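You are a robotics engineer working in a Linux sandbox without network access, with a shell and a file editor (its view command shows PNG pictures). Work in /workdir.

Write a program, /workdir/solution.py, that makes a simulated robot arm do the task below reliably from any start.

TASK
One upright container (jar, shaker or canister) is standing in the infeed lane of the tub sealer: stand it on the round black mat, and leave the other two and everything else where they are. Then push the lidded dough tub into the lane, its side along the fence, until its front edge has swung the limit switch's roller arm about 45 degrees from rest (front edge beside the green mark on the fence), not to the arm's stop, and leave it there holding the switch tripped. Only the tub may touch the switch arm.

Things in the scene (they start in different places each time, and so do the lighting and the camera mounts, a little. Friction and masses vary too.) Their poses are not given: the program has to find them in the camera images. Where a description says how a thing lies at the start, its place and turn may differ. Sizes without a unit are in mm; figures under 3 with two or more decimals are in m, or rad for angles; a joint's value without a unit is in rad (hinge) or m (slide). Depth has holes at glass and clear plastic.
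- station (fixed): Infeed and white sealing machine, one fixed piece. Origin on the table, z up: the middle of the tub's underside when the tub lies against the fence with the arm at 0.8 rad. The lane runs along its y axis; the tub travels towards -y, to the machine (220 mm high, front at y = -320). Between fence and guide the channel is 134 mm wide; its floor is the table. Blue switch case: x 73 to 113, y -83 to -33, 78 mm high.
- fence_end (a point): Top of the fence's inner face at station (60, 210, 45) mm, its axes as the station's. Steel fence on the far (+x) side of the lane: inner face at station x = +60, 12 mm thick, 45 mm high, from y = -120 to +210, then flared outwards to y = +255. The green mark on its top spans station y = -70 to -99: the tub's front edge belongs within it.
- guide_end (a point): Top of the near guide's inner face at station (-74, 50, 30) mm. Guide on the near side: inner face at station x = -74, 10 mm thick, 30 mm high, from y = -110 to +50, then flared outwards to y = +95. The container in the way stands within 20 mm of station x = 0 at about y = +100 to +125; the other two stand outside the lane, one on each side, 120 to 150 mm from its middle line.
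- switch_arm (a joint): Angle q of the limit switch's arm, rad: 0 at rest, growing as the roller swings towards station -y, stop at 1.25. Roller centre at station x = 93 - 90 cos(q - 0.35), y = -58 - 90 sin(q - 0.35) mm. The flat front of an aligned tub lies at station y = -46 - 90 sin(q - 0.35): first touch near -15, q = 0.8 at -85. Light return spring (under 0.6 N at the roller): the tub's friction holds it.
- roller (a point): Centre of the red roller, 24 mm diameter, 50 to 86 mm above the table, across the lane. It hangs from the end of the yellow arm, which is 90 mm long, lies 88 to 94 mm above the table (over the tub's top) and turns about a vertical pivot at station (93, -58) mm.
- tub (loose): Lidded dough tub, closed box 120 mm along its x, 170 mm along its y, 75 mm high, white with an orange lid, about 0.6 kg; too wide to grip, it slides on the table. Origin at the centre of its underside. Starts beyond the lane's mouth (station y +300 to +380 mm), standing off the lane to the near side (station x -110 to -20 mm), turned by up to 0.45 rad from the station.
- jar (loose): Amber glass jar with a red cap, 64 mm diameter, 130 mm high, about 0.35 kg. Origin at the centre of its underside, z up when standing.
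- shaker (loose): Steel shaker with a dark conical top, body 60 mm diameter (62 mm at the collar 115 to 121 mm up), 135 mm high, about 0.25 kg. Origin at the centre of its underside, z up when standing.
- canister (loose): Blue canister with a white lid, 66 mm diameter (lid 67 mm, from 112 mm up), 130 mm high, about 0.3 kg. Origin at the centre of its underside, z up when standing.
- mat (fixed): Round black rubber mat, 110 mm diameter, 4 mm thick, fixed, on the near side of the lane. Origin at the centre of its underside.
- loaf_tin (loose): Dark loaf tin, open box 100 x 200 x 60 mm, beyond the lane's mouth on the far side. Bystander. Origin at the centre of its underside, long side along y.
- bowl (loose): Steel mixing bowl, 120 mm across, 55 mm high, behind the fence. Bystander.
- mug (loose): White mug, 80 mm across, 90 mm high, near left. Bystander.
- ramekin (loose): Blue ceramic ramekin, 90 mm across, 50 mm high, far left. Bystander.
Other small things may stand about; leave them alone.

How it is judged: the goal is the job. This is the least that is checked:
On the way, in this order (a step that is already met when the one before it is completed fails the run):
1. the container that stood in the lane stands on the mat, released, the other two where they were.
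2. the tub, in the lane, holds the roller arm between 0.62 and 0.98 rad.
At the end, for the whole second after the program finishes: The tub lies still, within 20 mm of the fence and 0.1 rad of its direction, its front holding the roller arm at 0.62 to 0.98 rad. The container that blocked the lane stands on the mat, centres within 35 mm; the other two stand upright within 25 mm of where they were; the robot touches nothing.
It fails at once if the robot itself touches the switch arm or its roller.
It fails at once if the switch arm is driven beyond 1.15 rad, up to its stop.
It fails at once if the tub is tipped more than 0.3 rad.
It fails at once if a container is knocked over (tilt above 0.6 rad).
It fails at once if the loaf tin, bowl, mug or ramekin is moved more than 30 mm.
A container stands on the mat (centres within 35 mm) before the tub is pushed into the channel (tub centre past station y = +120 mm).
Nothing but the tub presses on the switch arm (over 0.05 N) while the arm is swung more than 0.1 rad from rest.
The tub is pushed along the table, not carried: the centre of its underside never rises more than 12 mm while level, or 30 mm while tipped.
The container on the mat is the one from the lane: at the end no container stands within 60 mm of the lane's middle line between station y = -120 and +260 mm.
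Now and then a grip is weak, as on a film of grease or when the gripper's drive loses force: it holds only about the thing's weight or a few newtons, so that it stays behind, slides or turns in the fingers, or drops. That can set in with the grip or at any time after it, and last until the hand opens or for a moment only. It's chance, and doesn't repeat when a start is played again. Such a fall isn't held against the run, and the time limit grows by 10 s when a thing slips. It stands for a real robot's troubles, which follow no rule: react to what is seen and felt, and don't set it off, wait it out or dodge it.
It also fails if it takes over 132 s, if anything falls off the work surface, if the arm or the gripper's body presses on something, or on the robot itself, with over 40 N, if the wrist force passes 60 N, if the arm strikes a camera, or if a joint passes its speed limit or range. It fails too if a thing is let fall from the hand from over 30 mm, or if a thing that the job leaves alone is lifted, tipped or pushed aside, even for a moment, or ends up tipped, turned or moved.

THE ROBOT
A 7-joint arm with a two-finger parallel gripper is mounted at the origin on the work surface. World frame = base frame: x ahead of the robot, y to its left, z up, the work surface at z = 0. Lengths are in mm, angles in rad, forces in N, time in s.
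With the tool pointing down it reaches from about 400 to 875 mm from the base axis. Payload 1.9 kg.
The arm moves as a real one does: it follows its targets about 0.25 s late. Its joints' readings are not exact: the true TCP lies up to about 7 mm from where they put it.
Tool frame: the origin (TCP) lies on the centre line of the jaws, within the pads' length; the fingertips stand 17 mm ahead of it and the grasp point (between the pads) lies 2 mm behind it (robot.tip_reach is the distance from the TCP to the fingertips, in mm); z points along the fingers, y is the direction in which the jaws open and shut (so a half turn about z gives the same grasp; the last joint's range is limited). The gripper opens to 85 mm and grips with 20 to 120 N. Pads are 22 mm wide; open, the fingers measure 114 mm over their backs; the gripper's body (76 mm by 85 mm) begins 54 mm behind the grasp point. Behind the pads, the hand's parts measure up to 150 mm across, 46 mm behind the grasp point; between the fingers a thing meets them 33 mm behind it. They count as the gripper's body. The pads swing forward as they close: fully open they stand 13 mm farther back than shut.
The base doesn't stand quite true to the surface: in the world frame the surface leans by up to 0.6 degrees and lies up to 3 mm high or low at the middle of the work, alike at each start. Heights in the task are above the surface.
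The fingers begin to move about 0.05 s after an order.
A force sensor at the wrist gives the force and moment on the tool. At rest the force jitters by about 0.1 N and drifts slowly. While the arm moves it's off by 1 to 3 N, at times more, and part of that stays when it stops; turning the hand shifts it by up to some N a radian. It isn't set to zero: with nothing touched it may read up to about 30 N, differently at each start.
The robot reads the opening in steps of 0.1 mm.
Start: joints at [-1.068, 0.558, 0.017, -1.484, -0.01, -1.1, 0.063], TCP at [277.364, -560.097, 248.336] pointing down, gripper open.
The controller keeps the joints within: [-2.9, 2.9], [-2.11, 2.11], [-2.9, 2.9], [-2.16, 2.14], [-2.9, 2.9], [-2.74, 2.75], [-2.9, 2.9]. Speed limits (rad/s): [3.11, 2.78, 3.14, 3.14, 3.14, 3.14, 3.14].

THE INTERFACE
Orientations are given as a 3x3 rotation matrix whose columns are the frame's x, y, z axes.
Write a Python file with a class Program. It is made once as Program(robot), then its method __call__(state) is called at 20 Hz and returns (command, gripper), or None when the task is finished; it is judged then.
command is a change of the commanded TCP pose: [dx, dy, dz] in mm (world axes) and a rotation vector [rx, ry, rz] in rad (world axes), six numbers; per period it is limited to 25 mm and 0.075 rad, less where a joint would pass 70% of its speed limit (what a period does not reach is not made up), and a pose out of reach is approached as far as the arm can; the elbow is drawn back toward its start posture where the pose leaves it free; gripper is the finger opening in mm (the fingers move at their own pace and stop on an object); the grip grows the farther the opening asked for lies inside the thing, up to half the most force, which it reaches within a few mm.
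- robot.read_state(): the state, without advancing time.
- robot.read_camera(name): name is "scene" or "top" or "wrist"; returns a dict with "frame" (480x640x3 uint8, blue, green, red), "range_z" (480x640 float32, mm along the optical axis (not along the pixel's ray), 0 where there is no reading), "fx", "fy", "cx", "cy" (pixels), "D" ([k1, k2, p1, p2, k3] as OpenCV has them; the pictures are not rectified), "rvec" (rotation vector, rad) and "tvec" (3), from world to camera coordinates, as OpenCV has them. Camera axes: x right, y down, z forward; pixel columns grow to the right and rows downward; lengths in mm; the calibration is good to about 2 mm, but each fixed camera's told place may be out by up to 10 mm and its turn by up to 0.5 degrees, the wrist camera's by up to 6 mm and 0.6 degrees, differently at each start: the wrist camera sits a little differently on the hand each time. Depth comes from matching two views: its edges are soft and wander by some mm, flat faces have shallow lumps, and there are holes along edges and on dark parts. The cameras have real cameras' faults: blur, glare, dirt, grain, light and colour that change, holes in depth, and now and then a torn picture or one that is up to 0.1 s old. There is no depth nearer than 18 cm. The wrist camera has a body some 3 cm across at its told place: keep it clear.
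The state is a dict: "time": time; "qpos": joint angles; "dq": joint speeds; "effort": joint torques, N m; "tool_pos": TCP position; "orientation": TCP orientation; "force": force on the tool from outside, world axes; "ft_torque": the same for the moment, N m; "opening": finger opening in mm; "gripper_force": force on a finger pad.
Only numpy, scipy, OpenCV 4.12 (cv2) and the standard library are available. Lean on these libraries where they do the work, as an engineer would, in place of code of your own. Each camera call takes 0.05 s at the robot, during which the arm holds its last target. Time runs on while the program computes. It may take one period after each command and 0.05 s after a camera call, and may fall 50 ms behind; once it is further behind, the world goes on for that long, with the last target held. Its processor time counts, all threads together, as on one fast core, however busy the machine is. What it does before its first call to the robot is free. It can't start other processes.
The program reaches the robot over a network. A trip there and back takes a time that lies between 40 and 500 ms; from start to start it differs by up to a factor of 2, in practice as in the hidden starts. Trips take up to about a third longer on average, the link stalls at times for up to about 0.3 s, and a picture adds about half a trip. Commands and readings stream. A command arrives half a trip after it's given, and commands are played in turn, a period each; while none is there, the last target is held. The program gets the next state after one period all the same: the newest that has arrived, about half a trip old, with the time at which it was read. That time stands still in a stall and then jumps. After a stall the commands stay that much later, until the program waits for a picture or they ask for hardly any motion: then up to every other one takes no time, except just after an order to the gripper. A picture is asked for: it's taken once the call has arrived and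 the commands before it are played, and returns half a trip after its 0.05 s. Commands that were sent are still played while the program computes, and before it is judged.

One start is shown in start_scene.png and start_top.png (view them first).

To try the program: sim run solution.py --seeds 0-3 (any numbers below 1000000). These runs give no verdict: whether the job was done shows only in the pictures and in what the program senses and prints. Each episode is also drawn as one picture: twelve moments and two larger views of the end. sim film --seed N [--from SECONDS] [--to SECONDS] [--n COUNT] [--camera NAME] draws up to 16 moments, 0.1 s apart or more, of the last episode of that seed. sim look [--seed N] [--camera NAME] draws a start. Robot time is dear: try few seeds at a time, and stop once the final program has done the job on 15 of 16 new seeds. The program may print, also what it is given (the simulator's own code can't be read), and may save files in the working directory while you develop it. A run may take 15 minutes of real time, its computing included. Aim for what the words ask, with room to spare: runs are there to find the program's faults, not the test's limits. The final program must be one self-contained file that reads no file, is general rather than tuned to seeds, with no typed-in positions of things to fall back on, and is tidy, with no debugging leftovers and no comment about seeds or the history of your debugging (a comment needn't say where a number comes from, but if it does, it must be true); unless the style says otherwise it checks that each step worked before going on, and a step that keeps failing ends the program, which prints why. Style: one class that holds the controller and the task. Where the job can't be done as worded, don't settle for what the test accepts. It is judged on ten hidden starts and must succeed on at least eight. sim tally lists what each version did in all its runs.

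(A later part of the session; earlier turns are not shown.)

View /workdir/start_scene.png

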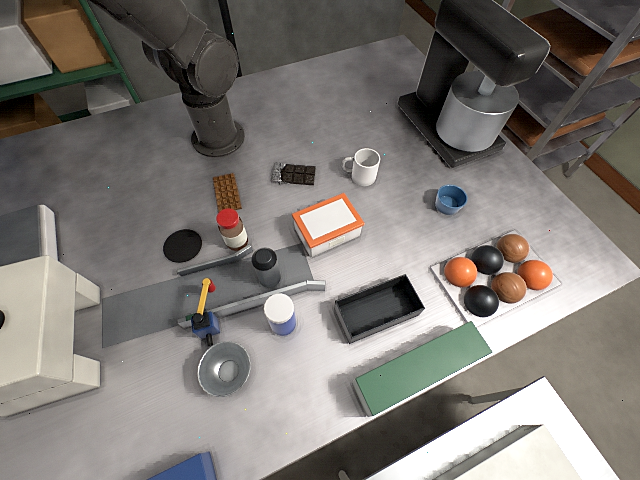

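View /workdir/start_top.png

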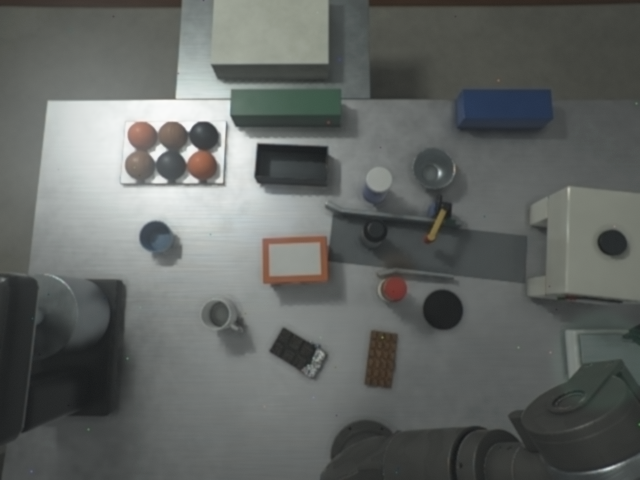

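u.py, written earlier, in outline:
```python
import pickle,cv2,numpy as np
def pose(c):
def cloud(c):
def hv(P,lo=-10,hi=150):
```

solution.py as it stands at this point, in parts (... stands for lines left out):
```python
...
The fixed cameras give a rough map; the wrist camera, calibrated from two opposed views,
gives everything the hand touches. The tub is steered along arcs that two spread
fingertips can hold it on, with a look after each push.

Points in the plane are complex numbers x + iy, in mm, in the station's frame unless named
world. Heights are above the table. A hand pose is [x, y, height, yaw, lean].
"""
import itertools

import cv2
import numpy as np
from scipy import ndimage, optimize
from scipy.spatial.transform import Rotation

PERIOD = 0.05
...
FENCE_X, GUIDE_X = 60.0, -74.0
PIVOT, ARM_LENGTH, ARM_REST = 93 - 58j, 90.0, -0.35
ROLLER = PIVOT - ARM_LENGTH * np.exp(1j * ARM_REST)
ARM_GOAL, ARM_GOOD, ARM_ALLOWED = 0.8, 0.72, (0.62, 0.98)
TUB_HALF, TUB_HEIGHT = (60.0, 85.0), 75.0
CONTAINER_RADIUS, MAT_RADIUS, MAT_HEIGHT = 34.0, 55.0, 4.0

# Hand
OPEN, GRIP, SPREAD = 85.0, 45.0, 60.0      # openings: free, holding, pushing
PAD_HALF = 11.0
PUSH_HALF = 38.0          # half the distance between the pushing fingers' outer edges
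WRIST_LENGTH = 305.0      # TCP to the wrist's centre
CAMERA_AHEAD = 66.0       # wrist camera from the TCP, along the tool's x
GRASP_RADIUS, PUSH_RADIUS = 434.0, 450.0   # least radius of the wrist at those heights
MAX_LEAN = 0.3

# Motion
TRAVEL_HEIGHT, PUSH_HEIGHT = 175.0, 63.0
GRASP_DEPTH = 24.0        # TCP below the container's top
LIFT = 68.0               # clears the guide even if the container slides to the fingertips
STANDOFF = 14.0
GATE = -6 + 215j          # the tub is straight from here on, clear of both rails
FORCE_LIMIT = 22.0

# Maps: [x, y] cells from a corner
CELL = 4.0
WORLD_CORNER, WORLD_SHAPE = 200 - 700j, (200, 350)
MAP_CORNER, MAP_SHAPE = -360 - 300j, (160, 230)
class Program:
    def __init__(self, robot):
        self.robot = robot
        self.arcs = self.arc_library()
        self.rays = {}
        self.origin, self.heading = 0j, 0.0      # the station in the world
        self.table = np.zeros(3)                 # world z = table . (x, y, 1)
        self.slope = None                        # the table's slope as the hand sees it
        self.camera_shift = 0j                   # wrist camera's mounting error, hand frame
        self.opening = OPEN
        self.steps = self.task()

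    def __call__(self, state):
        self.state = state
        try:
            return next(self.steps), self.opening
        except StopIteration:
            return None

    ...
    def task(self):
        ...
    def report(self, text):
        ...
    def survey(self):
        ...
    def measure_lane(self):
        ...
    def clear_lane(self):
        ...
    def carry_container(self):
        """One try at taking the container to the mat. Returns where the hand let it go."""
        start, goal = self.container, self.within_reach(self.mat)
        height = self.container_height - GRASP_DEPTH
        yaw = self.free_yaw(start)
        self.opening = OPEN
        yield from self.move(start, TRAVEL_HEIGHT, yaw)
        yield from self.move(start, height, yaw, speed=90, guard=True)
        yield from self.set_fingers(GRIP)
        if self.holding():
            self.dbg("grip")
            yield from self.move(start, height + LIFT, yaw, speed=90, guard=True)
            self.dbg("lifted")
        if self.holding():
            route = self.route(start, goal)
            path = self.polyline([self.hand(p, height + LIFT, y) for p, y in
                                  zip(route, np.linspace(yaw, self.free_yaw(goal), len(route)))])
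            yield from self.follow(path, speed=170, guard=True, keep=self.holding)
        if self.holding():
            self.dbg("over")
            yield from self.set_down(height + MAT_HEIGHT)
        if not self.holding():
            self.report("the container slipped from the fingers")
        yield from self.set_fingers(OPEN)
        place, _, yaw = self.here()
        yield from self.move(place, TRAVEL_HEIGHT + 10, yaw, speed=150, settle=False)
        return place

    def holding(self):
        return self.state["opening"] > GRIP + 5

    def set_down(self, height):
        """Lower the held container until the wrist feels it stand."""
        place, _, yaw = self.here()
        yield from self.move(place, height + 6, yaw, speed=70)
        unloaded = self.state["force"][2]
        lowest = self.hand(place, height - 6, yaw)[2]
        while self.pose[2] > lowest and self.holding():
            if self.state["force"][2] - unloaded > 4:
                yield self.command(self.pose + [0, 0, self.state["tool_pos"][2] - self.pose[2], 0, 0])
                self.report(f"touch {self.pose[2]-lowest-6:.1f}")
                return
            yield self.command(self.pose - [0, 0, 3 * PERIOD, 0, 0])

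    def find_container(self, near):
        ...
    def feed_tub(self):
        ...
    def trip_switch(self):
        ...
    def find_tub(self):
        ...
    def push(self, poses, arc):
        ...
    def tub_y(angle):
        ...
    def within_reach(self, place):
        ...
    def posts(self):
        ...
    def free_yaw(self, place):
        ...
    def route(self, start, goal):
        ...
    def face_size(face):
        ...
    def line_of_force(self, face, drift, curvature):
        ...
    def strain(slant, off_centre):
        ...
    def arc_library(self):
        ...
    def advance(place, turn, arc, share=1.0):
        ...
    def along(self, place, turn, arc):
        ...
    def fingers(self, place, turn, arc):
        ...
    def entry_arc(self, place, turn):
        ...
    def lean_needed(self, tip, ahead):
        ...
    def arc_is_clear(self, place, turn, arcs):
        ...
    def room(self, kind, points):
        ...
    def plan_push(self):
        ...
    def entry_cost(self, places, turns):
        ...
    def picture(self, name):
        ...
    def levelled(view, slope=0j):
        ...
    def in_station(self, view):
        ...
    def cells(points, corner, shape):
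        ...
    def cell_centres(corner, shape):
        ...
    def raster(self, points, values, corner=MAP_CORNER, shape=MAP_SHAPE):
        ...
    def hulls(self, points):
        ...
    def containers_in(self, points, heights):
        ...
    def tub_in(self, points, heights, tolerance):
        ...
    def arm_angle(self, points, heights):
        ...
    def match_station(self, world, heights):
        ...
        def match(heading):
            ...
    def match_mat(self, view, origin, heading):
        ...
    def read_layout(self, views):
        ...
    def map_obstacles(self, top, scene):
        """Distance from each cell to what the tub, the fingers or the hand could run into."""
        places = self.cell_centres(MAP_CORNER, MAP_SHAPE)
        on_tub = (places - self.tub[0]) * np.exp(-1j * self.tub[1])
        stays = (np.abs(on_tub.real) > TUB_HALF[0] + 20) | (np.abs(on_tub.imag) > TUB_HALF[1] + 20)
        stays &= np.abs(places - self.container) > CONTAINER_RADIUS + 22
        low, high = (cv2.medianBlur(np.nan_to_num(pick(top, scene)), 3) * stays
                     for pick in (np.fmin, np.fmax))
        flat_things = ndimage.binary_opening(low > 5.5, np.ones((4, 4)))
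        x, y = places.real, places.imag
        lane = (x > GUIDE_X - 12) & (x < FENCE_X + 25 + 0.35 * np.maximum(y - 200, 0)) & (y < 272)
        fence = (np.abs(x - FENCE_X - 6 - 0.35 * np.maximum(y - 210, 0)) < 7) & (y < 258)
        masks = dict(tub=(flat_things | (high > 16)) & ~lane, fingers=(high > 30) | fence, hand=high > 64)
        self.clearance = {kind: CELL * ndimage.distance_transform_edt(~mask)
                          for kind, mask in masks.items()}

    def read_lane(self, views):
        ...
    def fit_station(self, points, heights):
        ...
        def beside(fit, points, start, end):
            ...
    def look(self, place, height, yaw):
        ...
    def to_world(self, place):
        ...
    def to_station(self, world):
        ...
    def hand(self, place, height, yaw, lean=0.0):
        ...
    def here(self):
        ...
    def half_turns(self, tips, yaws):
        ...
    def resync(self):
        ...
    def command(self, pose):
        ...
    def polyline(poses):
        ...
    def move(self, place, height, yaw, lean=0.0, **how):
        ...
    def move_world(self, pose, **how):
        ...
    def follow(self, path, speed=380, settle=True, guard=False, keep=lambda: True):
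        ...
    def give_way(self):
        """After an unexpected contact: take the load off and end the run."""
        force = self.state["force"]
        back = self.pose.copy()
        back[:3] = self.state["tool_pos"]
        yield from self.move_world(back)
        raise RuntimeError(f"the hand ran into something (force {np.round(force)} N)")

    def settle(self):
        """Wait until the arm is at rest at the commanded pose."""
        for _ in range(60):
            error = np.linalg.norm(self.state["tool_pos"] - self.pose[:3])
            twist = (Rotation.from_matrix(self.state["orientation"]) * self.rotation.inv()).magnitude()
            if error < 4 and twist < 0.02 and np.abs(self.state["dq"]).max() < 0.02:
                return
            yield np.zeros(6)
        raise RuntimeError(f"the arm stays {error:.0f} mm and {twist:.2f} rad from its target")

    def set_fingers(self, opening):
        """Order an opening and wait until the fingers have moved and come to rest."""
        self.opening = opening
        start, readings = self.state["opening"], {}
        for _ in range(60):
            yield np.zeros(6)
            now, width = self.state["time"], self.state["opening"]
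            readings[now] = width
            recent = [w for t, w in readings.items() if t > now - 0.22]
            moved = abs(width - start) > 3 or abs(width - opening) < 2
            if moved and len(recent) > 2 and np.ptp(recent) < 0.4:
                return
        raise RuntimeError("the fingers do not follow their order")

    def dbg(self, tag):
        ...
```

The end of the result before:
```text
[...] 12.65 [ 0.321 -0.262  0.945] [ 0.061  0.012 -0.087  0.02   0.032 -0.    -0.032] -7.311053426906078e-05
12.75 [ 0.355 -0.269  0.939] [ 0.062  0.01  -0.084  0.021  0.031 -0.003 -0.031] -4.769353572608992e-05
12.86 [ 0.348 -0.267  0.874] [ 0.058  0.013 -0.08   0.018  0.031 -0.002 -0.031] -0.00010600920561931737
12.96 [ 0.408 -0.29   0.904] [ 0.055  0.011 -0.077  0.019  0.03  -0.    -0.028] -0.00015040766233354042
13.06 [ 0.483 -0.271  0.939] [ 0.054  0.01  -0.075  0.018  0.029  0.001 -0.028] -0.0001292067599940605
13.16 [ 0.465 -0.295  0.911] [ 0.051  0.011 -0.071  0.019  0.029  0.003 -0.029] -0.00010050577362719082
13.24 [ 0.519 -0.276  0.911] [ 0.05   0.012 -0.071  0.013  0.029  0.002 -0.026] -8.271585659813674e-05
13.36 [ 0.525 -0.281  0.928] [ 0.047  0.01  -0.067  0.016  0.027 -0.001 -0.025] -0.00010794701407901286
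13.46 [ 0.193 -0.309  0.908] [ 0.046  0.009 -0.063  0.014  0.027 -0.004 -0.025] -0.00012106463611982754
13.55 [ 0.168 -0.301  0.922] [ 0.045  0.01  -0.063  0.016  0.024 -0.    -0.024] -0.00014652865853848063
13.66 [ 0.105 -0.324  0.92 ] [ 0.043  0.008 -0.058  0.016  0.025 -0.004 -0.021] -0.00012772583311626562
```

```bash
cd /workdir; python3 - <<'E'
s=open('solution.py').read()
s=s.replace("import itertools\n","import collections\nimport itertools\n")
s=s.replace("        self.steps = self.task()\n","        self.history = collections.deque(maxlen=20)\n        self.steps = self.task()\n")
s=s.replace("        self.state = state\n        try","        self.state = state\n        self.history.append(state)\n        try")
s=s.replace('''error < 4 and twist < 0.02 and np.abs(self.state["dq"]).max() < 0.02:''','''error < 4 and twist < 0.01 and self.steady("tool_pos", 0.6):''')
a=s.index('        start, readings = self.state["opening"], {}');b=s.index('        raise RuntimeError("the fingers do not')
s=s[:a]+'''        start = self.state["opening"]
        for _ in range(60):
            yield np.zeros(6)
            width = self.state["opening"]
            if (abs(width - start) > 3 or abs(width - opening) < 2) and self.steady("opening", 0.4):
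                return
'''+s[b:]
s=s.replace('''    def settle(self):''','''    def steady(self, reading, spread):
        """Whether a reading has stayed within this spread over the last moments."""
        recent = {s["time"]: s[reading] for s in self.history if s["time"] > self.state["time"] - 0.19}
        return len(recent) > 2 and np.ptp(list(recent.values()), axis=0).max() < spread

    def settle(self):''')
s=s.replace("TUB_HALF[0] + 20) | (np.abs(on_tub.imag) > TUB_HALF[1] + 20)","TUB_HALF[0] + 28) | (np.abs(on_tub.imag) > TUB_HALF[1] + 28)")
open('solution.py','w').write(s)
E
cat solution.py dev_tail.py > dev.py; sim run dev.py --seeds 2
```

```text
seed 2: ran (20.77 s, 0.62 s of it while the program computed)
  peaks (forces smoothed over 0.04 s; joint_speed as a share of its limit): {'wrist_N': 56.18, 'joint_speed': 0.42}
  printed:
      12.0 s  station 556.9-106.8j -0.127 shift -10.5-6.0j -0.012 cam 4.2+2.1j cont -5.4+116.3j 130.4 nb [-138. +69.j  147.+113.j] mat -164-86j
      19.0 s  stopped: the hand ran into something (force [-12.   3.  43.] N)
    /workdir/data/r5_5973.pkl
seed 2 drawn, picture: /workdir/pics/film_6_2.png
1 run
```

```bash
cd /workdir; cat > lg.py <<'E'
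from u import *
import glob,sys
d=pickle.load(open(glob.glob(f'data/r{sys.argv[1]}_*')[0],'rb'))
t0,t1,k=map(float,sys.argv[2:5])
for s,p,o in d['log'][::int(k)]:
    if t0<=s['time']<=t1: print(round(s['time'],2),p[:3].round(1),(s['tool_pos']-p[:3]).round(1),s['force'].round(1),o,round(s['opening'],1),round(s['gripper_force'],1),s['qpos'][3].round(3))
E
python3 lg.py 5 13 22 2; sim film --seed 2 --from 14 --to 20 --n 8 --camera wrist
```

View /workdir/pics/film_6_2.png

```text
13.03 [568.7 -17.9 255.9] [  1.2 -11.4  34.7] [ -1.   -2.5 -11.7] 85.0 85.0 0.0 -1.636
13.12 [568.4 -14.7 246.1] [  1.6 -14.1  43. ] [ -1.   -2.5 -12. ] 85.0 85.0 0.0 -1.636
13.22 [568.1 -11.5 236.4] [  2.8 -16.   49.6] [ -1.1  -2.8 -12.4] 85.0 85.0 0.0 -1.636
13.32 [567.9  -8.3 226.6] [  5.1 -16.8  53.7] [ -0.8  -2.  -12.4] 85.0 85.0 0.0 -1.636
13.43 [567.6  -5.1 216.9] [  7.7 -17.2  56.9] [ -0.4  -2.7 -11.5] 85.0 85.0 0.0 -1.636
13.53 [567.3  -1.9 207.1] [  8.  -17.2  57.6] [ -0.4  -2.1 -12.3] 85.0 85.0 0.0 -1.641
13.62 [567.    1.3 197.4] [  8.  -17.3  57.9] [ -0.9  -3.5 -11.5] 85.0 85.0 0.0 -1.646
13.72 [566.7   4.4 187.7] [  8.1 -17.2  58.2] [ -1.2  -2.7 -12.6] 85.0 85.0 0.0 -1.651
13.81 [566.5   7.1 179.5] [  8.2 -17.2  58.4] [ -0.8  -2.8 -11.8] 85.0 85.0 0.0 -1.655
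13.93 [566.3   8.7 174.6] [  8.1 -15.   51.9] [ -0.4  -1.9 -11.6] 85.0 85.0 0.0 -1.66
14.03 [566.3   9.2 173.1] [  7.9 -12.2  43.6] [ -0.8  -2.8 -12.3] 85.0 85.0 0.0 -1.664
14.12 [566.3   9.2 173. ] [ 7.7 -9.3 34.7] [  0.3  -2.4 -12.1] 85.0 85.0 0.0 -1.667
14.22 [566.3   9.2 173. ] [ 7.4 -5.8 24.3] [ -0.9  -2.8 -12.4] 85.0 85.0 0.0 -1.67
14.32 [566.3   9.2 173. ] [ 7.1 -3.2 15.9] [  0.2  -2.1 -12.9] 85.0 85.0 0.0 -1.672
14.43 [566.3   9.2 173. ] [ 6.8 -1.4  9.8] [  0.   -3.  -12.4] 85.0 85.0 0.0 -1.674
14.53 [566.3   9.2 173. ] [ 6.7 -0.3  6.6] [ -0.8  -2.6 -12.7] 85.0 85.0 0.0 -1.676
14.62 [566.3   9.2 173. ] [ 5.7 -0.   4.8] [ -0.3  -2.1 -11.9] 85.0 85.0 0.0 -1.679
14.72 [566.3   9.2 173. ] [ 3.1 -0.3  3.1] [ -0.3  -2.6 -12. ] 85.0 85.0 0.0 -1.685
14.82 [566.3   9.2 173. ] [ 1.4 -0.5  2. ] [ -0.5  -3.  -12.3] 85.0 85.0 0.0 -1.688
14.9 [566.3   9.2 173. ] [0.6 0.6 1.2] [ -0.3  -2.7 -12. ] 85.0 85.0 0.0 -1.69
15.03 [566.3   9.2 173. ] [ 0.   2.1 -0.3] [ -0.5  -2.7 -12.3] 85.0 85.0 0.0 -1.693
15.12 [566.3   9.2 173. ] [-0.2  1.2 -1. ] [ -0.6  -2.5 -12. ] 85.0 85.0 0.0 -1.694
15.22 [566.3   9.2 173. ] [-0.3  0.4 -0.8] [ -0.2  -2.7 -12.3] 85.0 85.0 0.0 -1.696
15.32 [566.3   9.2 173. ] [-0.1 -0.1  0. ] [ -0.4  -2.3 -11.8] 85.0 85.0 0.0 -1.697
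15.41 [566.3   9.2 173. ] [ 0.  -0.2  0.6] [ -0.2  -2.7 -12. ] 85.0 85.0 0.0 -1.697
15.53 [566.3   9.2 172.9] [ 0.1 -0.3  0.9] [ -0.3  -2.6 -12.1] 85.0 85.0 0.0 -1.699
15.62 [566.3   9.2 171.6] [ 0.  -0.3  2.3] [ -0.4  -2.4 -12.1] 85.0 85.0 0.0 -1.699
15.72 [566.3   9.2 167.3] [ 0.  -0.3  6.6] [ -0.4  -2.7 -12.1] 85.0 85.0 0.0 -1.7
15.82 [566.3   9.2 160. ] [ 0.  -0.3 13.8] [ -0.2  -2.5 -12. ] 85.0 85.0 0.0 -1.701
15.92 [566.3   9.2 151.5] [ 0.1 -0.3 22.4] [ -0.6  -2.4 -12. ] 85.0 85.0 0.0 -1.702
16.01 [566.3   9.2 143. ] [ 0.1 -0.3 30.8] [ -0.3  -2.7 -12.1] 85.0 85.0 0.0 -1.703
16.12 [566.3   9.2 134.4] [ 0.4 -0.3 38.5] [ -0.3  -2.5 -12.2] 85.0 85.0 0.0 -1.705
16.23 [566.3   9.2 125.8] [ 0.9 -0.2 45.6] [ -0.4  -2.8 -11.4] 85.0 85.0 0.0 -1.709
16.32 [566.3   9.2 117.3] [ 1.2 -0.2 49.1] [  0.2  -2.6 -11.3] 85.0 85.0 0.0 -1.714
16.42 [566.3   9.2 110. ] [ 0.8 -0.2 48.3] [ -0.1  -2.9 -11.7] 85.0 85.0 0.0 -1.72
16.52 [566.3   9.2 105.8] [ 0.3 -0.3 42.3] [ -0.2  -3.3 -12.3] 85.0 85.0 0.0 -1.728
16.6 [566.3   9.2 104.4] [ 0.2 -0.3 36.8] [ -0.4  -3.1 -12. ] 85.0 85.0 0.0 -1.733
16.73 [566.3   9.2 104.4] [ 0.1 -0.4 26.2] [ -0.9  -3.2 -12.4] 85.0 85.0 0.0 -1.741
16.79 [566.3   9.2 104.4] [ 0.1 -0.4 20.6] [ -0.4  -3.  -12.3] 85.0 85.0 0.0 -1.745
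16.79 [566.3   9.2 104.4] [ 0.1 -0.4 20.6] [ -0.4  -3.  -12.3] 85.0 85.0 0.0 -1.745
17.02 [566.3   9.2 104.4] [-0.2 -0.2  5.5] [  0.   -2.7 -12.5] 85.0 85.0 0.0 -1.755
17.12 [566.3   9.2 104.4] [-0.2 -0.1  2.9] [ -0.5  -2.1 -12.8] 85.0 85.0 0.0 -1.757
17.22 [566.3   9.2 104.4] [ 0.1 -0.4  2.1] [ -0.4  -2.6 -12.2] 85.0 85.0 0.0 -1.758
17.32 [566.3   9.2 104.4] [ 0.2 -0.4  1.7] [ -0.4  -2.6 -12.2] 85.0 85.0 0.0 -1.759
17.43 [566.3   9.2 104.4] [ 0.2 -0.3  1.4] [ -0.6  -2.7 -12.3] 45.0 85.0 0.0 -1.759
17.52 [566.3   9.2 104.4] [ 0.1 -0.3  1.2] [ -0.3  -2.7 -12. ] 45.0 85.0 0.0 -1.76
17.62 [566.3   9.2 104.4] [ 0.1 -0.3  1. ] [ -0.3  -2.8 -12.1] 45.0 85.0 0.0 -1.76
17.72 [566.3   9.2 104.4] [ 0.  -0.3  0.9] [ -0.3  -2.7 -12.2] 45.0 85.0 0.0 -1.761
17.82 [566.3   9.2 104.4] [-0.  -0.3  0.7] [ -0.3  -2.4 -12.4] 45.0 78.4 0.0 -1.761
17.93 [566.3   9.2 104.4] [ 0.3 -0.2  0.8] [ 2.1 -2.9  3.8] 45.0 65.8 62.8 -1.761
18.02 [566.3   9.2 104.4] [ 0.3 -0.3  0.8] [-4.6  1.1 18. ] 45.0 65.7 63.9 -1.761
18.62 [566.3   9.2 104.4] [ 0.8 -0.4  0.7] [-11.6   2.6  43. ] 45.0 65.8 65.8 -1.761
18.73 [566.5   9.2 104.6] [ 0.7 -0.3  0.6] [-10.5   1.8  34.6] 45.0 65.8 65.5 -1.761
18.82 [566.8   9.  104.8] [ 0.4 -0.2  0.3] [-10.8   1.9  35.9] 45.0 65.8 65.5 -1.761
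18.93 [567.1   8.9 105. ] [ 0.1 -0.   0.1] [-10.9   1.9  36.2] 45.0 65.8 65.5 -1.761
18.97 [567.1   8.9 105.1] [ 0.1 -0.1  0. ] [-10.9   2.2  36.7] 45.0 65.8 65.4 -1.761
picture: /workdir/pics/part_0_2.png
```

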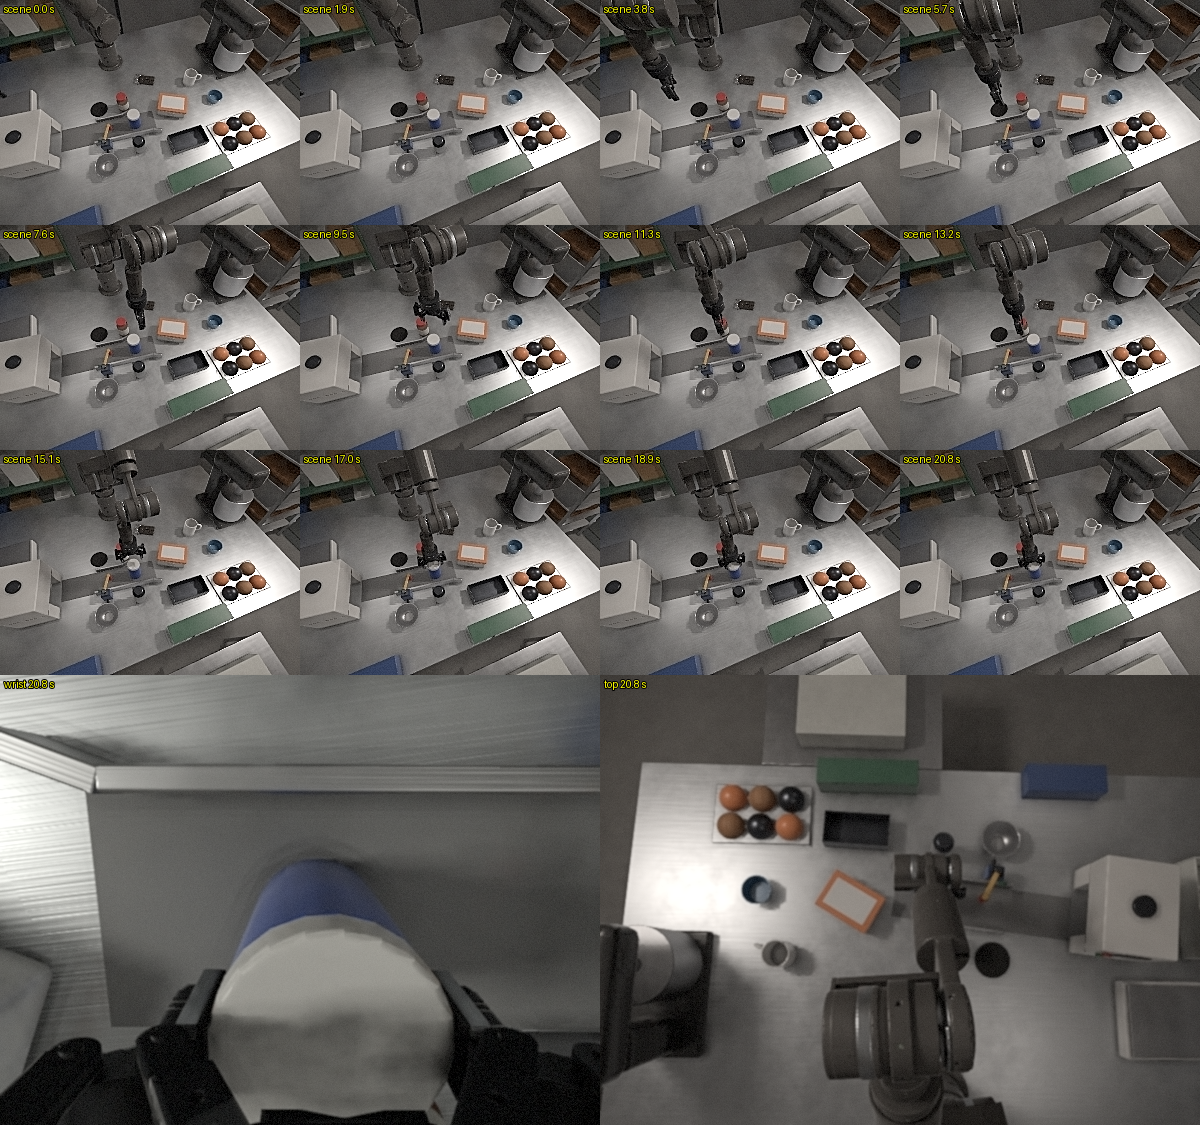

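```bash
cd /workdir; python3 - <<'E'
s=open('solution.py').read()
s=s.replace('''        yield from self.move(start, height, yaw, speed=90, guard=True)
        yield from self.set_fingers(GRIP)
''','''        for up in (25, 12, 5):
            yield from self.move(start, height + up, yaw, speed=90, guard=True)
            self.dbg(f"up{up}")
        yield from self.move(start, height, yaw, speed=90, guard=True)
        self.dbg("up0")
        height = yield from self.grip()
''')
s=s.replace('''    def holding(self):''','''    def grip(self):
        """Close the fingers; returns the hand's height when they took hold.

        The pads swing forward as they close and would press the container hard onto the
        table, so they close slowly while the hand rises.
        """
        yield from self.set_fingers(NEAR_GRIP)
        heights = []
        for opening in np.arange(NEAR_GRIP, GRIP, -CLOSING_SPEED * PERIOD):
            self.opening = opening
            yield self.command(self.pose + [0, 0, RISING_SPEED * PERIOD, 0, 0])
        self.opening = GRIP
        yield from self.settle()
        loose = [s for s in self.history if s["gripper_force"] < 10] or [self.history[0]]
        return self.here()[1] - (self.pose[2] - loose[-1]["tool_pos"][2])

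    def holding(self):''').replace("        heights = []\n","")
s=s.replace("maxlen=20","maxlen=120").replace("PAD_HALF = 11.0","NEAR_GRIP = 74.0\nCLOSING_SPEED, RISING_SPEED = 14.0, 6.0\nPAD_HALF = 11.0").replace("85.0, 45.0, 60.0","85.0, 48.0, 60.0").replace("GRIP + 5","GRIP + 4").replace("GRASP_DEPTH = 24.0","GRASP_DEPTH = 26.0")
s=s.replace("3 * PERIOD","2 * PERIOD")
open('solution.py','w').write(s)
E
cat solution.py dev_tail.py > dev.py; sim run dev.py --seeds 2
```

```text
seed 2: ran (76.48 s, 0.72 s of it while the program computed)
  peaks (forces smoothed over 0.04 s; joint_speed as a share of its limit): {'wrist_N': 14.64, 'joint_speed': 0.42}
  printed:
      11.7 s  station 556.9-106.9j -0.128 shift -10.5-6.1j -0.013 cam 4.2+2.0j cont -5.4+116.2j 130.4 nb [-138. +70.j  147.+113.j] mat -164-86j
      37.9 s  touch -1.6
      41.2 s  container stands 15 mm from the mat's centre
      44.3 s  tub at (-56, 358), turned -0.406
      44.3 s  push [  0.     0.     0.35  58.   -35.77] to 0.6+344.7j -0.058
      55.0 s  tub at (1, 349), turned -0.059
      55.0 s  pushing the tub into the lane 0.23
      74.6 s  stopped: the tub was not found
    /workdir/data/r6_7202.pkl
seed 2 drawn, picture: /workdir/pics/film_7_2.png
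1 run
```

```bash
cd /workdir; python3 lg.py 6 22 26.5 2; echo; python3 lg.py 6 33 39.5 2; python3 -c "
from u import *
import glob
d=pickle.load(open(glob.glob('data/r6_*')[0],'rb'))
P=d['pics'];print([(p[0],p[1]) for p in P])
I=[p[3]['frame'] for p in P[5:]]+[hv(cloud(p[3])) for p in P[-3:]]
I+=[I[0]*0]*(-len(I)%4)
cv2.imwrite('m.png',cv2.resize(np.vstack([np.hstack(I[i:i+4]) for i in range(0,len(I),4)]),None,fx=.75,fy=.75))"
```

View /workdir/m.png

```text
22.34 [566.4   9.1 102.3] [ 0.  -0.3  0.9] [ -0.1  -2.9 -12.1] 74.0 85.0 0.0 -1.769
22.44 [566.4   9.1 102.3] [ 0.  -0.3  0.8] [ -0.3  -3.1 -12.2] 74.0 85.0 0.0 -1.769
22.53 [566.4   9.1 102.3] [ 0.  -0.3  0.9] [ -0.3  -2.9 -12.2] 74.0 85.0 0.0 -1.769
22.64 [566.4   9.1 102.3] [ 0.  -0.3  0.8] [ -0.3  -2.7 -11.9] 74.0 74.4 0.0 -1.769
22.74 [566.4   9.1 102.3] [ 0.1 -0.3  0.8] [ -0.3  -2.9 -12. ] 74.0 74.0 0.0 -1.769
22.85 [566.4   9.1 102.9] [ 0.1 -0.3  0.2] [ -0.2  -2.9 -12.1] 73.3 74.0 0.0 -1.769
22.94 [566.4   9.1 103.5] [ 0.1 -0.3 -0.4] [ -0.3  -2.7 -12. ] 71.89999999999999 74.0 0.0 -1.769
23.05 [566.4   9.1 104.1] [ 0.1 -0.3 -1. ] [ -0.5  -2.7 -11.9] 70.49999999999999 74.0 0.0 -1.769
23.15 [566.4   9.1 104.7] [ 0.1 -0.3 -1.6] [ -0.4  -2.9 -12. ] 69.09999999999998 74.0 0.0 -1.769
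23.23 [566.4   9.1 105.3] [ 0.2 -0.3 -2.2] [ -0.2  -2.7 -11.9] 67.69999999999997 72.7 0.0 -1.769
23.35 [566.4   9.1 105.9] [ 0.2 -0.3 -2.8] [ -0.3  -2.8 -12. ] 66.29999999999997 71.3 0.0 -1.769
23.45 [566.4   9.1 106.5] [ 0.2 -0.4 -3.5] [ -0.3  -2.8 -12.1] 64.89999999999996 69.8 0.0 -1.769
23.55 [566.4   9.1 107.1] [ 0.3 -0.2 -4.1] [ -0.3  -2.1 -11.3] 63.49999999999996 68.4 0.4 -1.769
23.65 [566.4   9.1 107.7] [ 0.3 -0.  -4.5] [  0.2  -2.2 -12.5] 62.09999999999995 67.0 0.2 -1.769
23.75 [566.4   9.1 108.3] [-0.3 -0.  -4. ] [ -0.1  -2.6 -14.9] 60.699999999999946 66.2 36.4 -1.769
23.85 [566.4   9.1 108.9] [-0.3 -0.4 -3.3] [ -0.2  -3.5 -14.9] 59.29999999999994 65.7 67.0 -1.769
23.95 [566.4   9.1 109.5] [-0.5 -0.6 -2.9] [ -0.5  -2.9 -15. ] 57.899999999999935 65.7 67.0 -1.769
24.04 [566.4   9.1 110.1] [-0.7 -0.9 -2.9] [ -0.5  -2.8 -15.1] 56.49999999999993 65.7 67.0 -1.769
24.14 [566.4   9.1 110.7] [-0.9 -1.  -2.8] [ -0.1  -2.8 -14.9] 55.09999999999992 65.7 67.0 -1.769
24.24 [566.4   9.1 111.3] [-1.1 -0.2 -3. ] [ -0.2  -2.5 -15.1] 53.69999999999992 65.7 67.0 -1.769
24.35 [566.4   9.1 111.9] [-1.3 -0.2 -3. ] [ -0.5  -3.  -14.9] 52.29999999999991 65.7 67.0 -1.769
24.45 [566.4   9.1 112.5] [-1.5 -0.2 -3.1] [ -0.4  -2.4 -15.2] 50.899999999999906 65.7 67.1 -1.769
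24.55 [566.4   9.1 113.1] [-1.6 -0.5 -3.1] [ -0.1  -2.8 -15.1] 49.4999999999999 65.7 67.1 -1.769
24.65 [566.4   9.1 113.7] [-1.8 -0.5 -3.2] [ -0.2  -2.9 -15.2] 48.099999999999895 65.7 67.1 -1.769
24.75 [566.4   9.1 113.7] [-2.  -0.5 -2.7] [ -0.5  -2.8 -15.3] 48.0 65.7 67.1 -1.769
24.85 [566.4   9.1 113.7] [-2.2 -0.5 -2.1] [ -0.5  -2.8 -15.2] 48.0 65.7 67.1 -1.769
24.94 [566.4   9.1 113.7] [-1.9 -0.5 -1.4] [ -0.4  -2.4 -15.5] 48.0 65.7 67.1 -1.768
25.05 [566.4   9.1 113.7] [-0.6 -0.3 -0.2] [ -0.4  -2.8 -15.4] 48.0 65.7 67.1 -1.766
25.15 [566.4   9.1 113.7] [-0.4 -0.3  0.4] [ -0.4  -2.5 -15.5] 48.0 65.7 67.1 -1.765
25.24 [566.4   9.1 113.8] [-0.2  0.   0.5] [ -0.1  -2.7 -15.2] 48.0 65.7 67.1 -1.765
25.79 [566.4   9.1 115.2] [ 0.1 -0.4 -0.5] [ -0.7  -2.7 -15.3] 48.0 65.7 67.1 -1.765
25.89 [566.4   9.1 119.6] [ 0.1 -0.4 -4.9] [ -0.4  -2.5 -15.4] 48.0 65.7 67.1 -1.765
25.99 [566.4   9.1 127.1] [  0.1  -0.4 -12.4] [ -0.4  -2.9 -15.4] 48.0 65.7 67.1 -1.765
26.09 [566.4   9.1 135.9] [  0.1  -0.5 -21.2] [ -0.6  -3.  -15.1] 48.0 65.7 67.1 -1.765
26.19 [566.4   9.1 144.7] [ -0.   -0.4 -29.8] [ -0.1  -2.8 -15.4] 48.0 65.7 67.1 -1.765
26.27 [566.4   9.1 153.6] [ -0.7  -0.4 -37.9] [ -1.1  -2.8 -15.8] 48.0 65.7 67.1 -1.765
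26.38 [566.4   9.1 161.9] [ -0.1  -0.3 -42.5] [ -0.4  -2.9 -15.7] 48.0 65.7 67.1 -1.761
26.49 [566.4   9.1 168. ] [ -0.   -0.1 -42.1] [ -0.7  -2.2 -15.5] 48.0 65.7 67.1 -1.757

33.04 [ 396.3 -177.   116.3] [ 0.1 -0.4  1.6] [ -0.4  -2.4 -15. ] 48.0 65.7 67.1 -2.094
33.14 [ 396.3 -177.   116.1] [ 0.1 -0.4  1.6] [ -0.2  -2.8 -15.3] 48.0 65.7 67.1 -2.094
33.24 [ 396.3 -177.   115.9] [ 0.1 -0.3  1.7] [ -0.5  -2.6 -15.1] 48.0 65.7 67.1 -2.094
33.34 [ 396.3 -177.   115.7] [ 0.1 -0.3  1.9] [ -0.6  -2.7 -15.2] 48.0 65.7 67.1 -2.094
33.44 [ 396.3 -177.   115.5] [ 0.1 -0.3  1.9] [ -0.3  -2.8 -15.1] 48.0 65.7 67.1 -2.094
33.53 [ 396.3 -177.   115.3] [ 0.2 -0.3  2. ] [ -0.5  -2.7 -14.8] 48.0 65.7 67.1 -2.094
33.62 [ 396.3 -177.   115.1] [ 0.2 -0.3  2. ] [ -0.5  -2.8 -15.3] 48.0 65.7 67.1 -2.094
33.74 [ 396.3 -177.   114.9] [ 0.3 -0.3  1.9] [ -0.9  -2.8 -14.9] 48.0 65.7 67.1 -2.094
33.83 [ 396.3 -177.   114.7] [ 0.4 -0.3  2. ] [ -0.4  -2.4 -14.9] 48.0 65.7 67.1 -2.094
33.93 [ 396.3 -177.   114.5] [ 0.4 -0.3  2. ] [ -0.3  -2.9 -15. ] 48.0 65.7 67.1 -2.094
34.04 [ 396.3 -177.   114.3] [ 0.5 -0.3  2. ] [ -0.3  -2.6 -15.1] 48.0 65.7 67.1 -2.094
34.14 [ 396.3 -177.   114.1] [ 0.6 -0.3  2. ] [ -0.4  -2.6 -15. ] 48.0 65.7 67.1 -2.094
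34.24 [ 396.3 -177.   113.9] [ 0.6 -0.3  2. ] [ -0.2  -2.8 -15.1] 48.0 65.7 67.1 -2.094
34.34 [ 396.3 -177.   113.7] [-0.3  0.   1.7] [ -0.7  -2.6 -15. ] 48.0 65.7 67.1 -2.096
34.44 [ 396.3 -177.   113.5] [-0.5  0.1  1.7] [ -0.5  -2.6 -15.1] 48.0 65.7 67.1 -2.096
34.47 [ 396.3 -177.   113.3] [-0.4  0.1  1.8] [ -0.6  -2.4 -15.2] 48.0 65.7 67.1 -2.096
34.64 [ 396.3 -177.   113.1] [-0.1  0.   1.7] [ -0.5  -2.7 -15.1] 48.0 65.7 67.1 -2.096
34.74 [ 396.3 -177.   112.9] [-0.1 -0.   1.7] [ -0.6  -2.2 -15.4] 48.0 65.7 67.1 -2.096
34.84 [ 396.3 -177.   112.7] [-0.5 -0.7  1.9] [ -0.5  -2.8 -15. ] 48.0 65.7 67.1 -2.096
34.94 [ 396.3 -177.   112.5] [-0.3 -0.5  2. ] [ -0.6  -2.6 -15.3] 48.0 65.7 67.1 -2.096
35.04 [ 396.3 -177.   112.3] [-0.1 -0.2  2. ] [ -0.3  -2.6 -15.3] 48.0 65.7 67.1 -2.096
35.14 [ 396.3 -177.   112.1] [-0.  -0.1  2. ] [ -0.5  -2.7 -15.2] 48.0 65.7 67.1 -2.096
35.22 [ 396.3 -177.   111.9] [ 0.  -0.2  2. ] [ -0.2  -3.  -15. ] 48.0 65.7 67.1 -2.096
35.34 [ 396.3 -177.   111.7] [ 0.1 -0.1  2. ] [ -0.5  -2.9 -15.2] 48.0 65.7 67.1 -2.096
35.43 [ 396.3 -177.   111.5] [ 0.2 -0.2  2. ] [ -0.6  -2.7 -15.3] 48.0 65.7 67.1 -2.096
35.53 [ 396.3 -177.   111.3] [ 0.2 -0.2  2.1] [ -0.7  -2.3 -15.1] 48.0 65.7 67.1 -2.096
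35.63 [ 396.3 -177.   111.1] [ 0.3 -0.2  2.1] [ -0.5  -2.7 -15.1] 48.0 65.7 67.1 -2.096
35.73 [ 396.3 -177.   110.9] [ 0.3 -0.2  2.1] [ -0.4  -2.8 -15.3] 48.0 65.7 67.1 -2.096
35.84 [ 396.3 -177.   110.7] [ 0.4 -0.2  2.1] [ -0.3  -2.6 -15.2] 48.0 65.7 67.1 -2.096
35.94 [ 396.3 -177.   110.5] [ 0.5 -0.2  2.1] [ -0.4  -2.5 -15.3] 48.0 65.7 67.1 -2.096
36.04 [ 396.3 -177.   110.3] [ 0.4 -0.5  2.2] [ -0.4  -2.5 -15.1] 48.0 65.7 67.1 -2.096
36.14 [ 396.3 -177.   110.1] [ 0.3 -0.8  2.2] [ -0.5  -2.6 -15.1] 48.0 65.7 67.1 -2.096
36.24 [ 396.3 -177.   109.9] [ 0.4 -0.8  2.3] [ -0.3  -2.7 -15.2] 48.0 65.7 67.1 -2.096
36.34 [ 396.3 -177.   109.7] [ 0.4 -0.8  2.3] [ -0.4  -2.6 -15.1] 48.0 65.7 67.1 -2.096
36.42 [ 396.3 -177.   109.5] [-0.2 -0.6  2.1] [ -0.7  -2.6 -15.7] 48.0 65.7 67.1 -2.097
36.54 [ 396.3 -177.   109.3] [-0.7 -0.4  2. ] [ -0.6  -2.8 -14.9] 48.0 65.7 67.1 -2.098
36.63 [ 396.3 -177.   109.1] [-0.4 -0.5  2. ] [ -0.2  -2.9 -15.2] 48.0 65.7 67.1 -2.098
36.74 [ 396.3 -177.   108.9] [-0.4 -0.5  2. ] [ -0.5  -2.8 -14.9] 48.0 65.7 67.1 -2.098
36.84 [ 396.3 -177.   108.7] [-0.3 -0.5  2. ] [ -0.6  -2.5 -15.4] 48.0 65.7 67.1 -2.098
36.94 [ 396.3 -177.   108.5] [-0.3 -0.5  2. ] [ -0.2  -2.8 -15. ] 48.0 65.7 67.1 -2.098
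37.04 [ 396.3 -177.   108.3] [-0.2 -0.6  2. ] [ -0.4  -2.6 -15. ] 48.0 65.7 67.1 -2.098
37.14 [ 396.3 -177.   108.1] [-0.2 -0.6  2.1] [ -0.3  -2.5 -15.2] 48.0 65.7 67.1 -2.098
37.24 [ 396.3 -177.   107.9] [-0.1 -0.6  2.1] [ -0.4  -2.7 -15. ] 48.0 65.7 67.1 -2.098
37.34 [ 396.3 -177.   107.7] [-0.  -0.6  2.1] [ -0.3  -2.4 -15.1] 48.0 65.7 67.1 -2.098
37.43 [ 396.3 -177.   107.5] [ 0.  -0.6  2.2] [ -0.5  -2.5 -15.2] 48.0 65.7 67.1 -2.098
37.52 [ 396.3 -177.   107.3] [ 0.1 -0.7  2.2] [ -0.2  -2.7 -15. ] 48.0 65.7 67.1 -2.098
37.59 [ 396.3 -177.   107.1] [ 0.1 -0.6  2.3] [ -0.3  -2.7 -15.1] 48.0 65.7 67.1 -2.098
37.59 [ 396.3 -177.   106.9] [ 0.1 -0.6  2.5] [ -0.3  -2.7 -15.1] 48.0 65.7 67.1 -2.098
37.83 [ 396.3 -177.   109.1] [ 0.4 -0.7  0. ] [-0.4 -2.5 -8. ] 48.0 65.7 67.7 -2.098
37.92 [ 396.3 -177.   109.1] [ 0.4 -0.8 -0. ] [-0.7 -3.1 -4.7] 85.0 65.7 68.0 -2.098
38.04 [ 396.3 -177.   109.1] [ 0.5 -0.8 -0. ] [-1.2 -2.7 -2.4] 85.0 65.7 68.1 -2.098
38.13 [ 396.3 -177.   109.1] [ 0.5 -0.8 -0.1] [-1.7 -2.6  2.5] 85.0 65.7 68.5 -2.098
38.24 [ 396.3 -177.   109.1] [ 0.2 -0.7 -0.3] [ -0.3  -2.6 -12. ] 85.0 73.7 0.0 -2.098
38.34 [ 396.3 -177.   109.1] [ 0.  -0.6 -0.3] [ -0.1  -2.6 -11.8] 85.0 84.7 0.0 -2.099
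38.43 [ 396.3 -177.   109.1] [ 0.  -0.6 -0.3] [ -0.3  -2.7 -12. ] 85.0 85.0 0.0 -2.099
38.54 [ 396.3 -177.   109.8] [ 0.  -0.6 -1.1] [ -0.2  -2.7 -12.1] 85.0 85.0 0.0 -2.099
38.63 [ 396.3 -177.   114.2] [-0.3 -0.5 -5.4] [ -0.2  -2.5 -12. ] 85.0 85.0 0.0 -2.099
38.73 [ 396.3 -177.   123.9] [ -0.6  -0.3 -15.1] [ -0.4  -2.7 -12.2] 85.0 85.0 0.0 -2.099
38.84 [ 396.3 -177.   137.2] [ -0.8  -0.2 -28.5] [ -0.4  -2.5 -12.3] 85.0 85.0 0.0 -2.099
38.93 [ 396.3 -177.   151.3] [ -1.   -0.1 -42.5] [ -0.2  -2.7 -12.2] 85.0 85.0 0.0 -2.099
39.03 [ 396.3 -177.   165.2] [ -1.4   0.7 -55.4] [ -0.2  -2.8 -12.6] 85.0 85.0 0.0 -2.099
39.14 [ 396.3 -177.   177.1] [ -2.8   2.9 -63.6] [ -0.1  -2.7 -12.8] 85.0 85.0 0.0 -2.099
39.23 [ 396.3 -177.   184.1] [ -3.5   4.1 -63.6] [ -0.5  -2.6 -12.8] 85.0 85.0 0.0 -2.095
39.34 [ 396.3 -177.   186.3] [ -1.6   2.3 -52.5] [  0.1  -3.1 -12.2] 85.0 85.0 0.0 -2.082
39.44 [ 396.2 -177.   186.7] [ -0.8   1.9 -39.6] [  0.6  -2.2 -12.6] 85.0 85.0 0.0 -2.071
[('top', ''), ('scene', ''), ('wrist', ''), ('wrist', ''), ('wrist', ''), ('wrist', 'up25'), ('wrist', 'up12'), ('wrist', 'up5'), ('wrist', 'up0'), ('wrist', 'grip'), ('wrist', 'lifted'), ('wrist', 'over'), ('wrist', ''), ('wrist', ''), ('wrist', ''), ('wrist', ''), ('wrist', ''), ('wrist', '')]
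```

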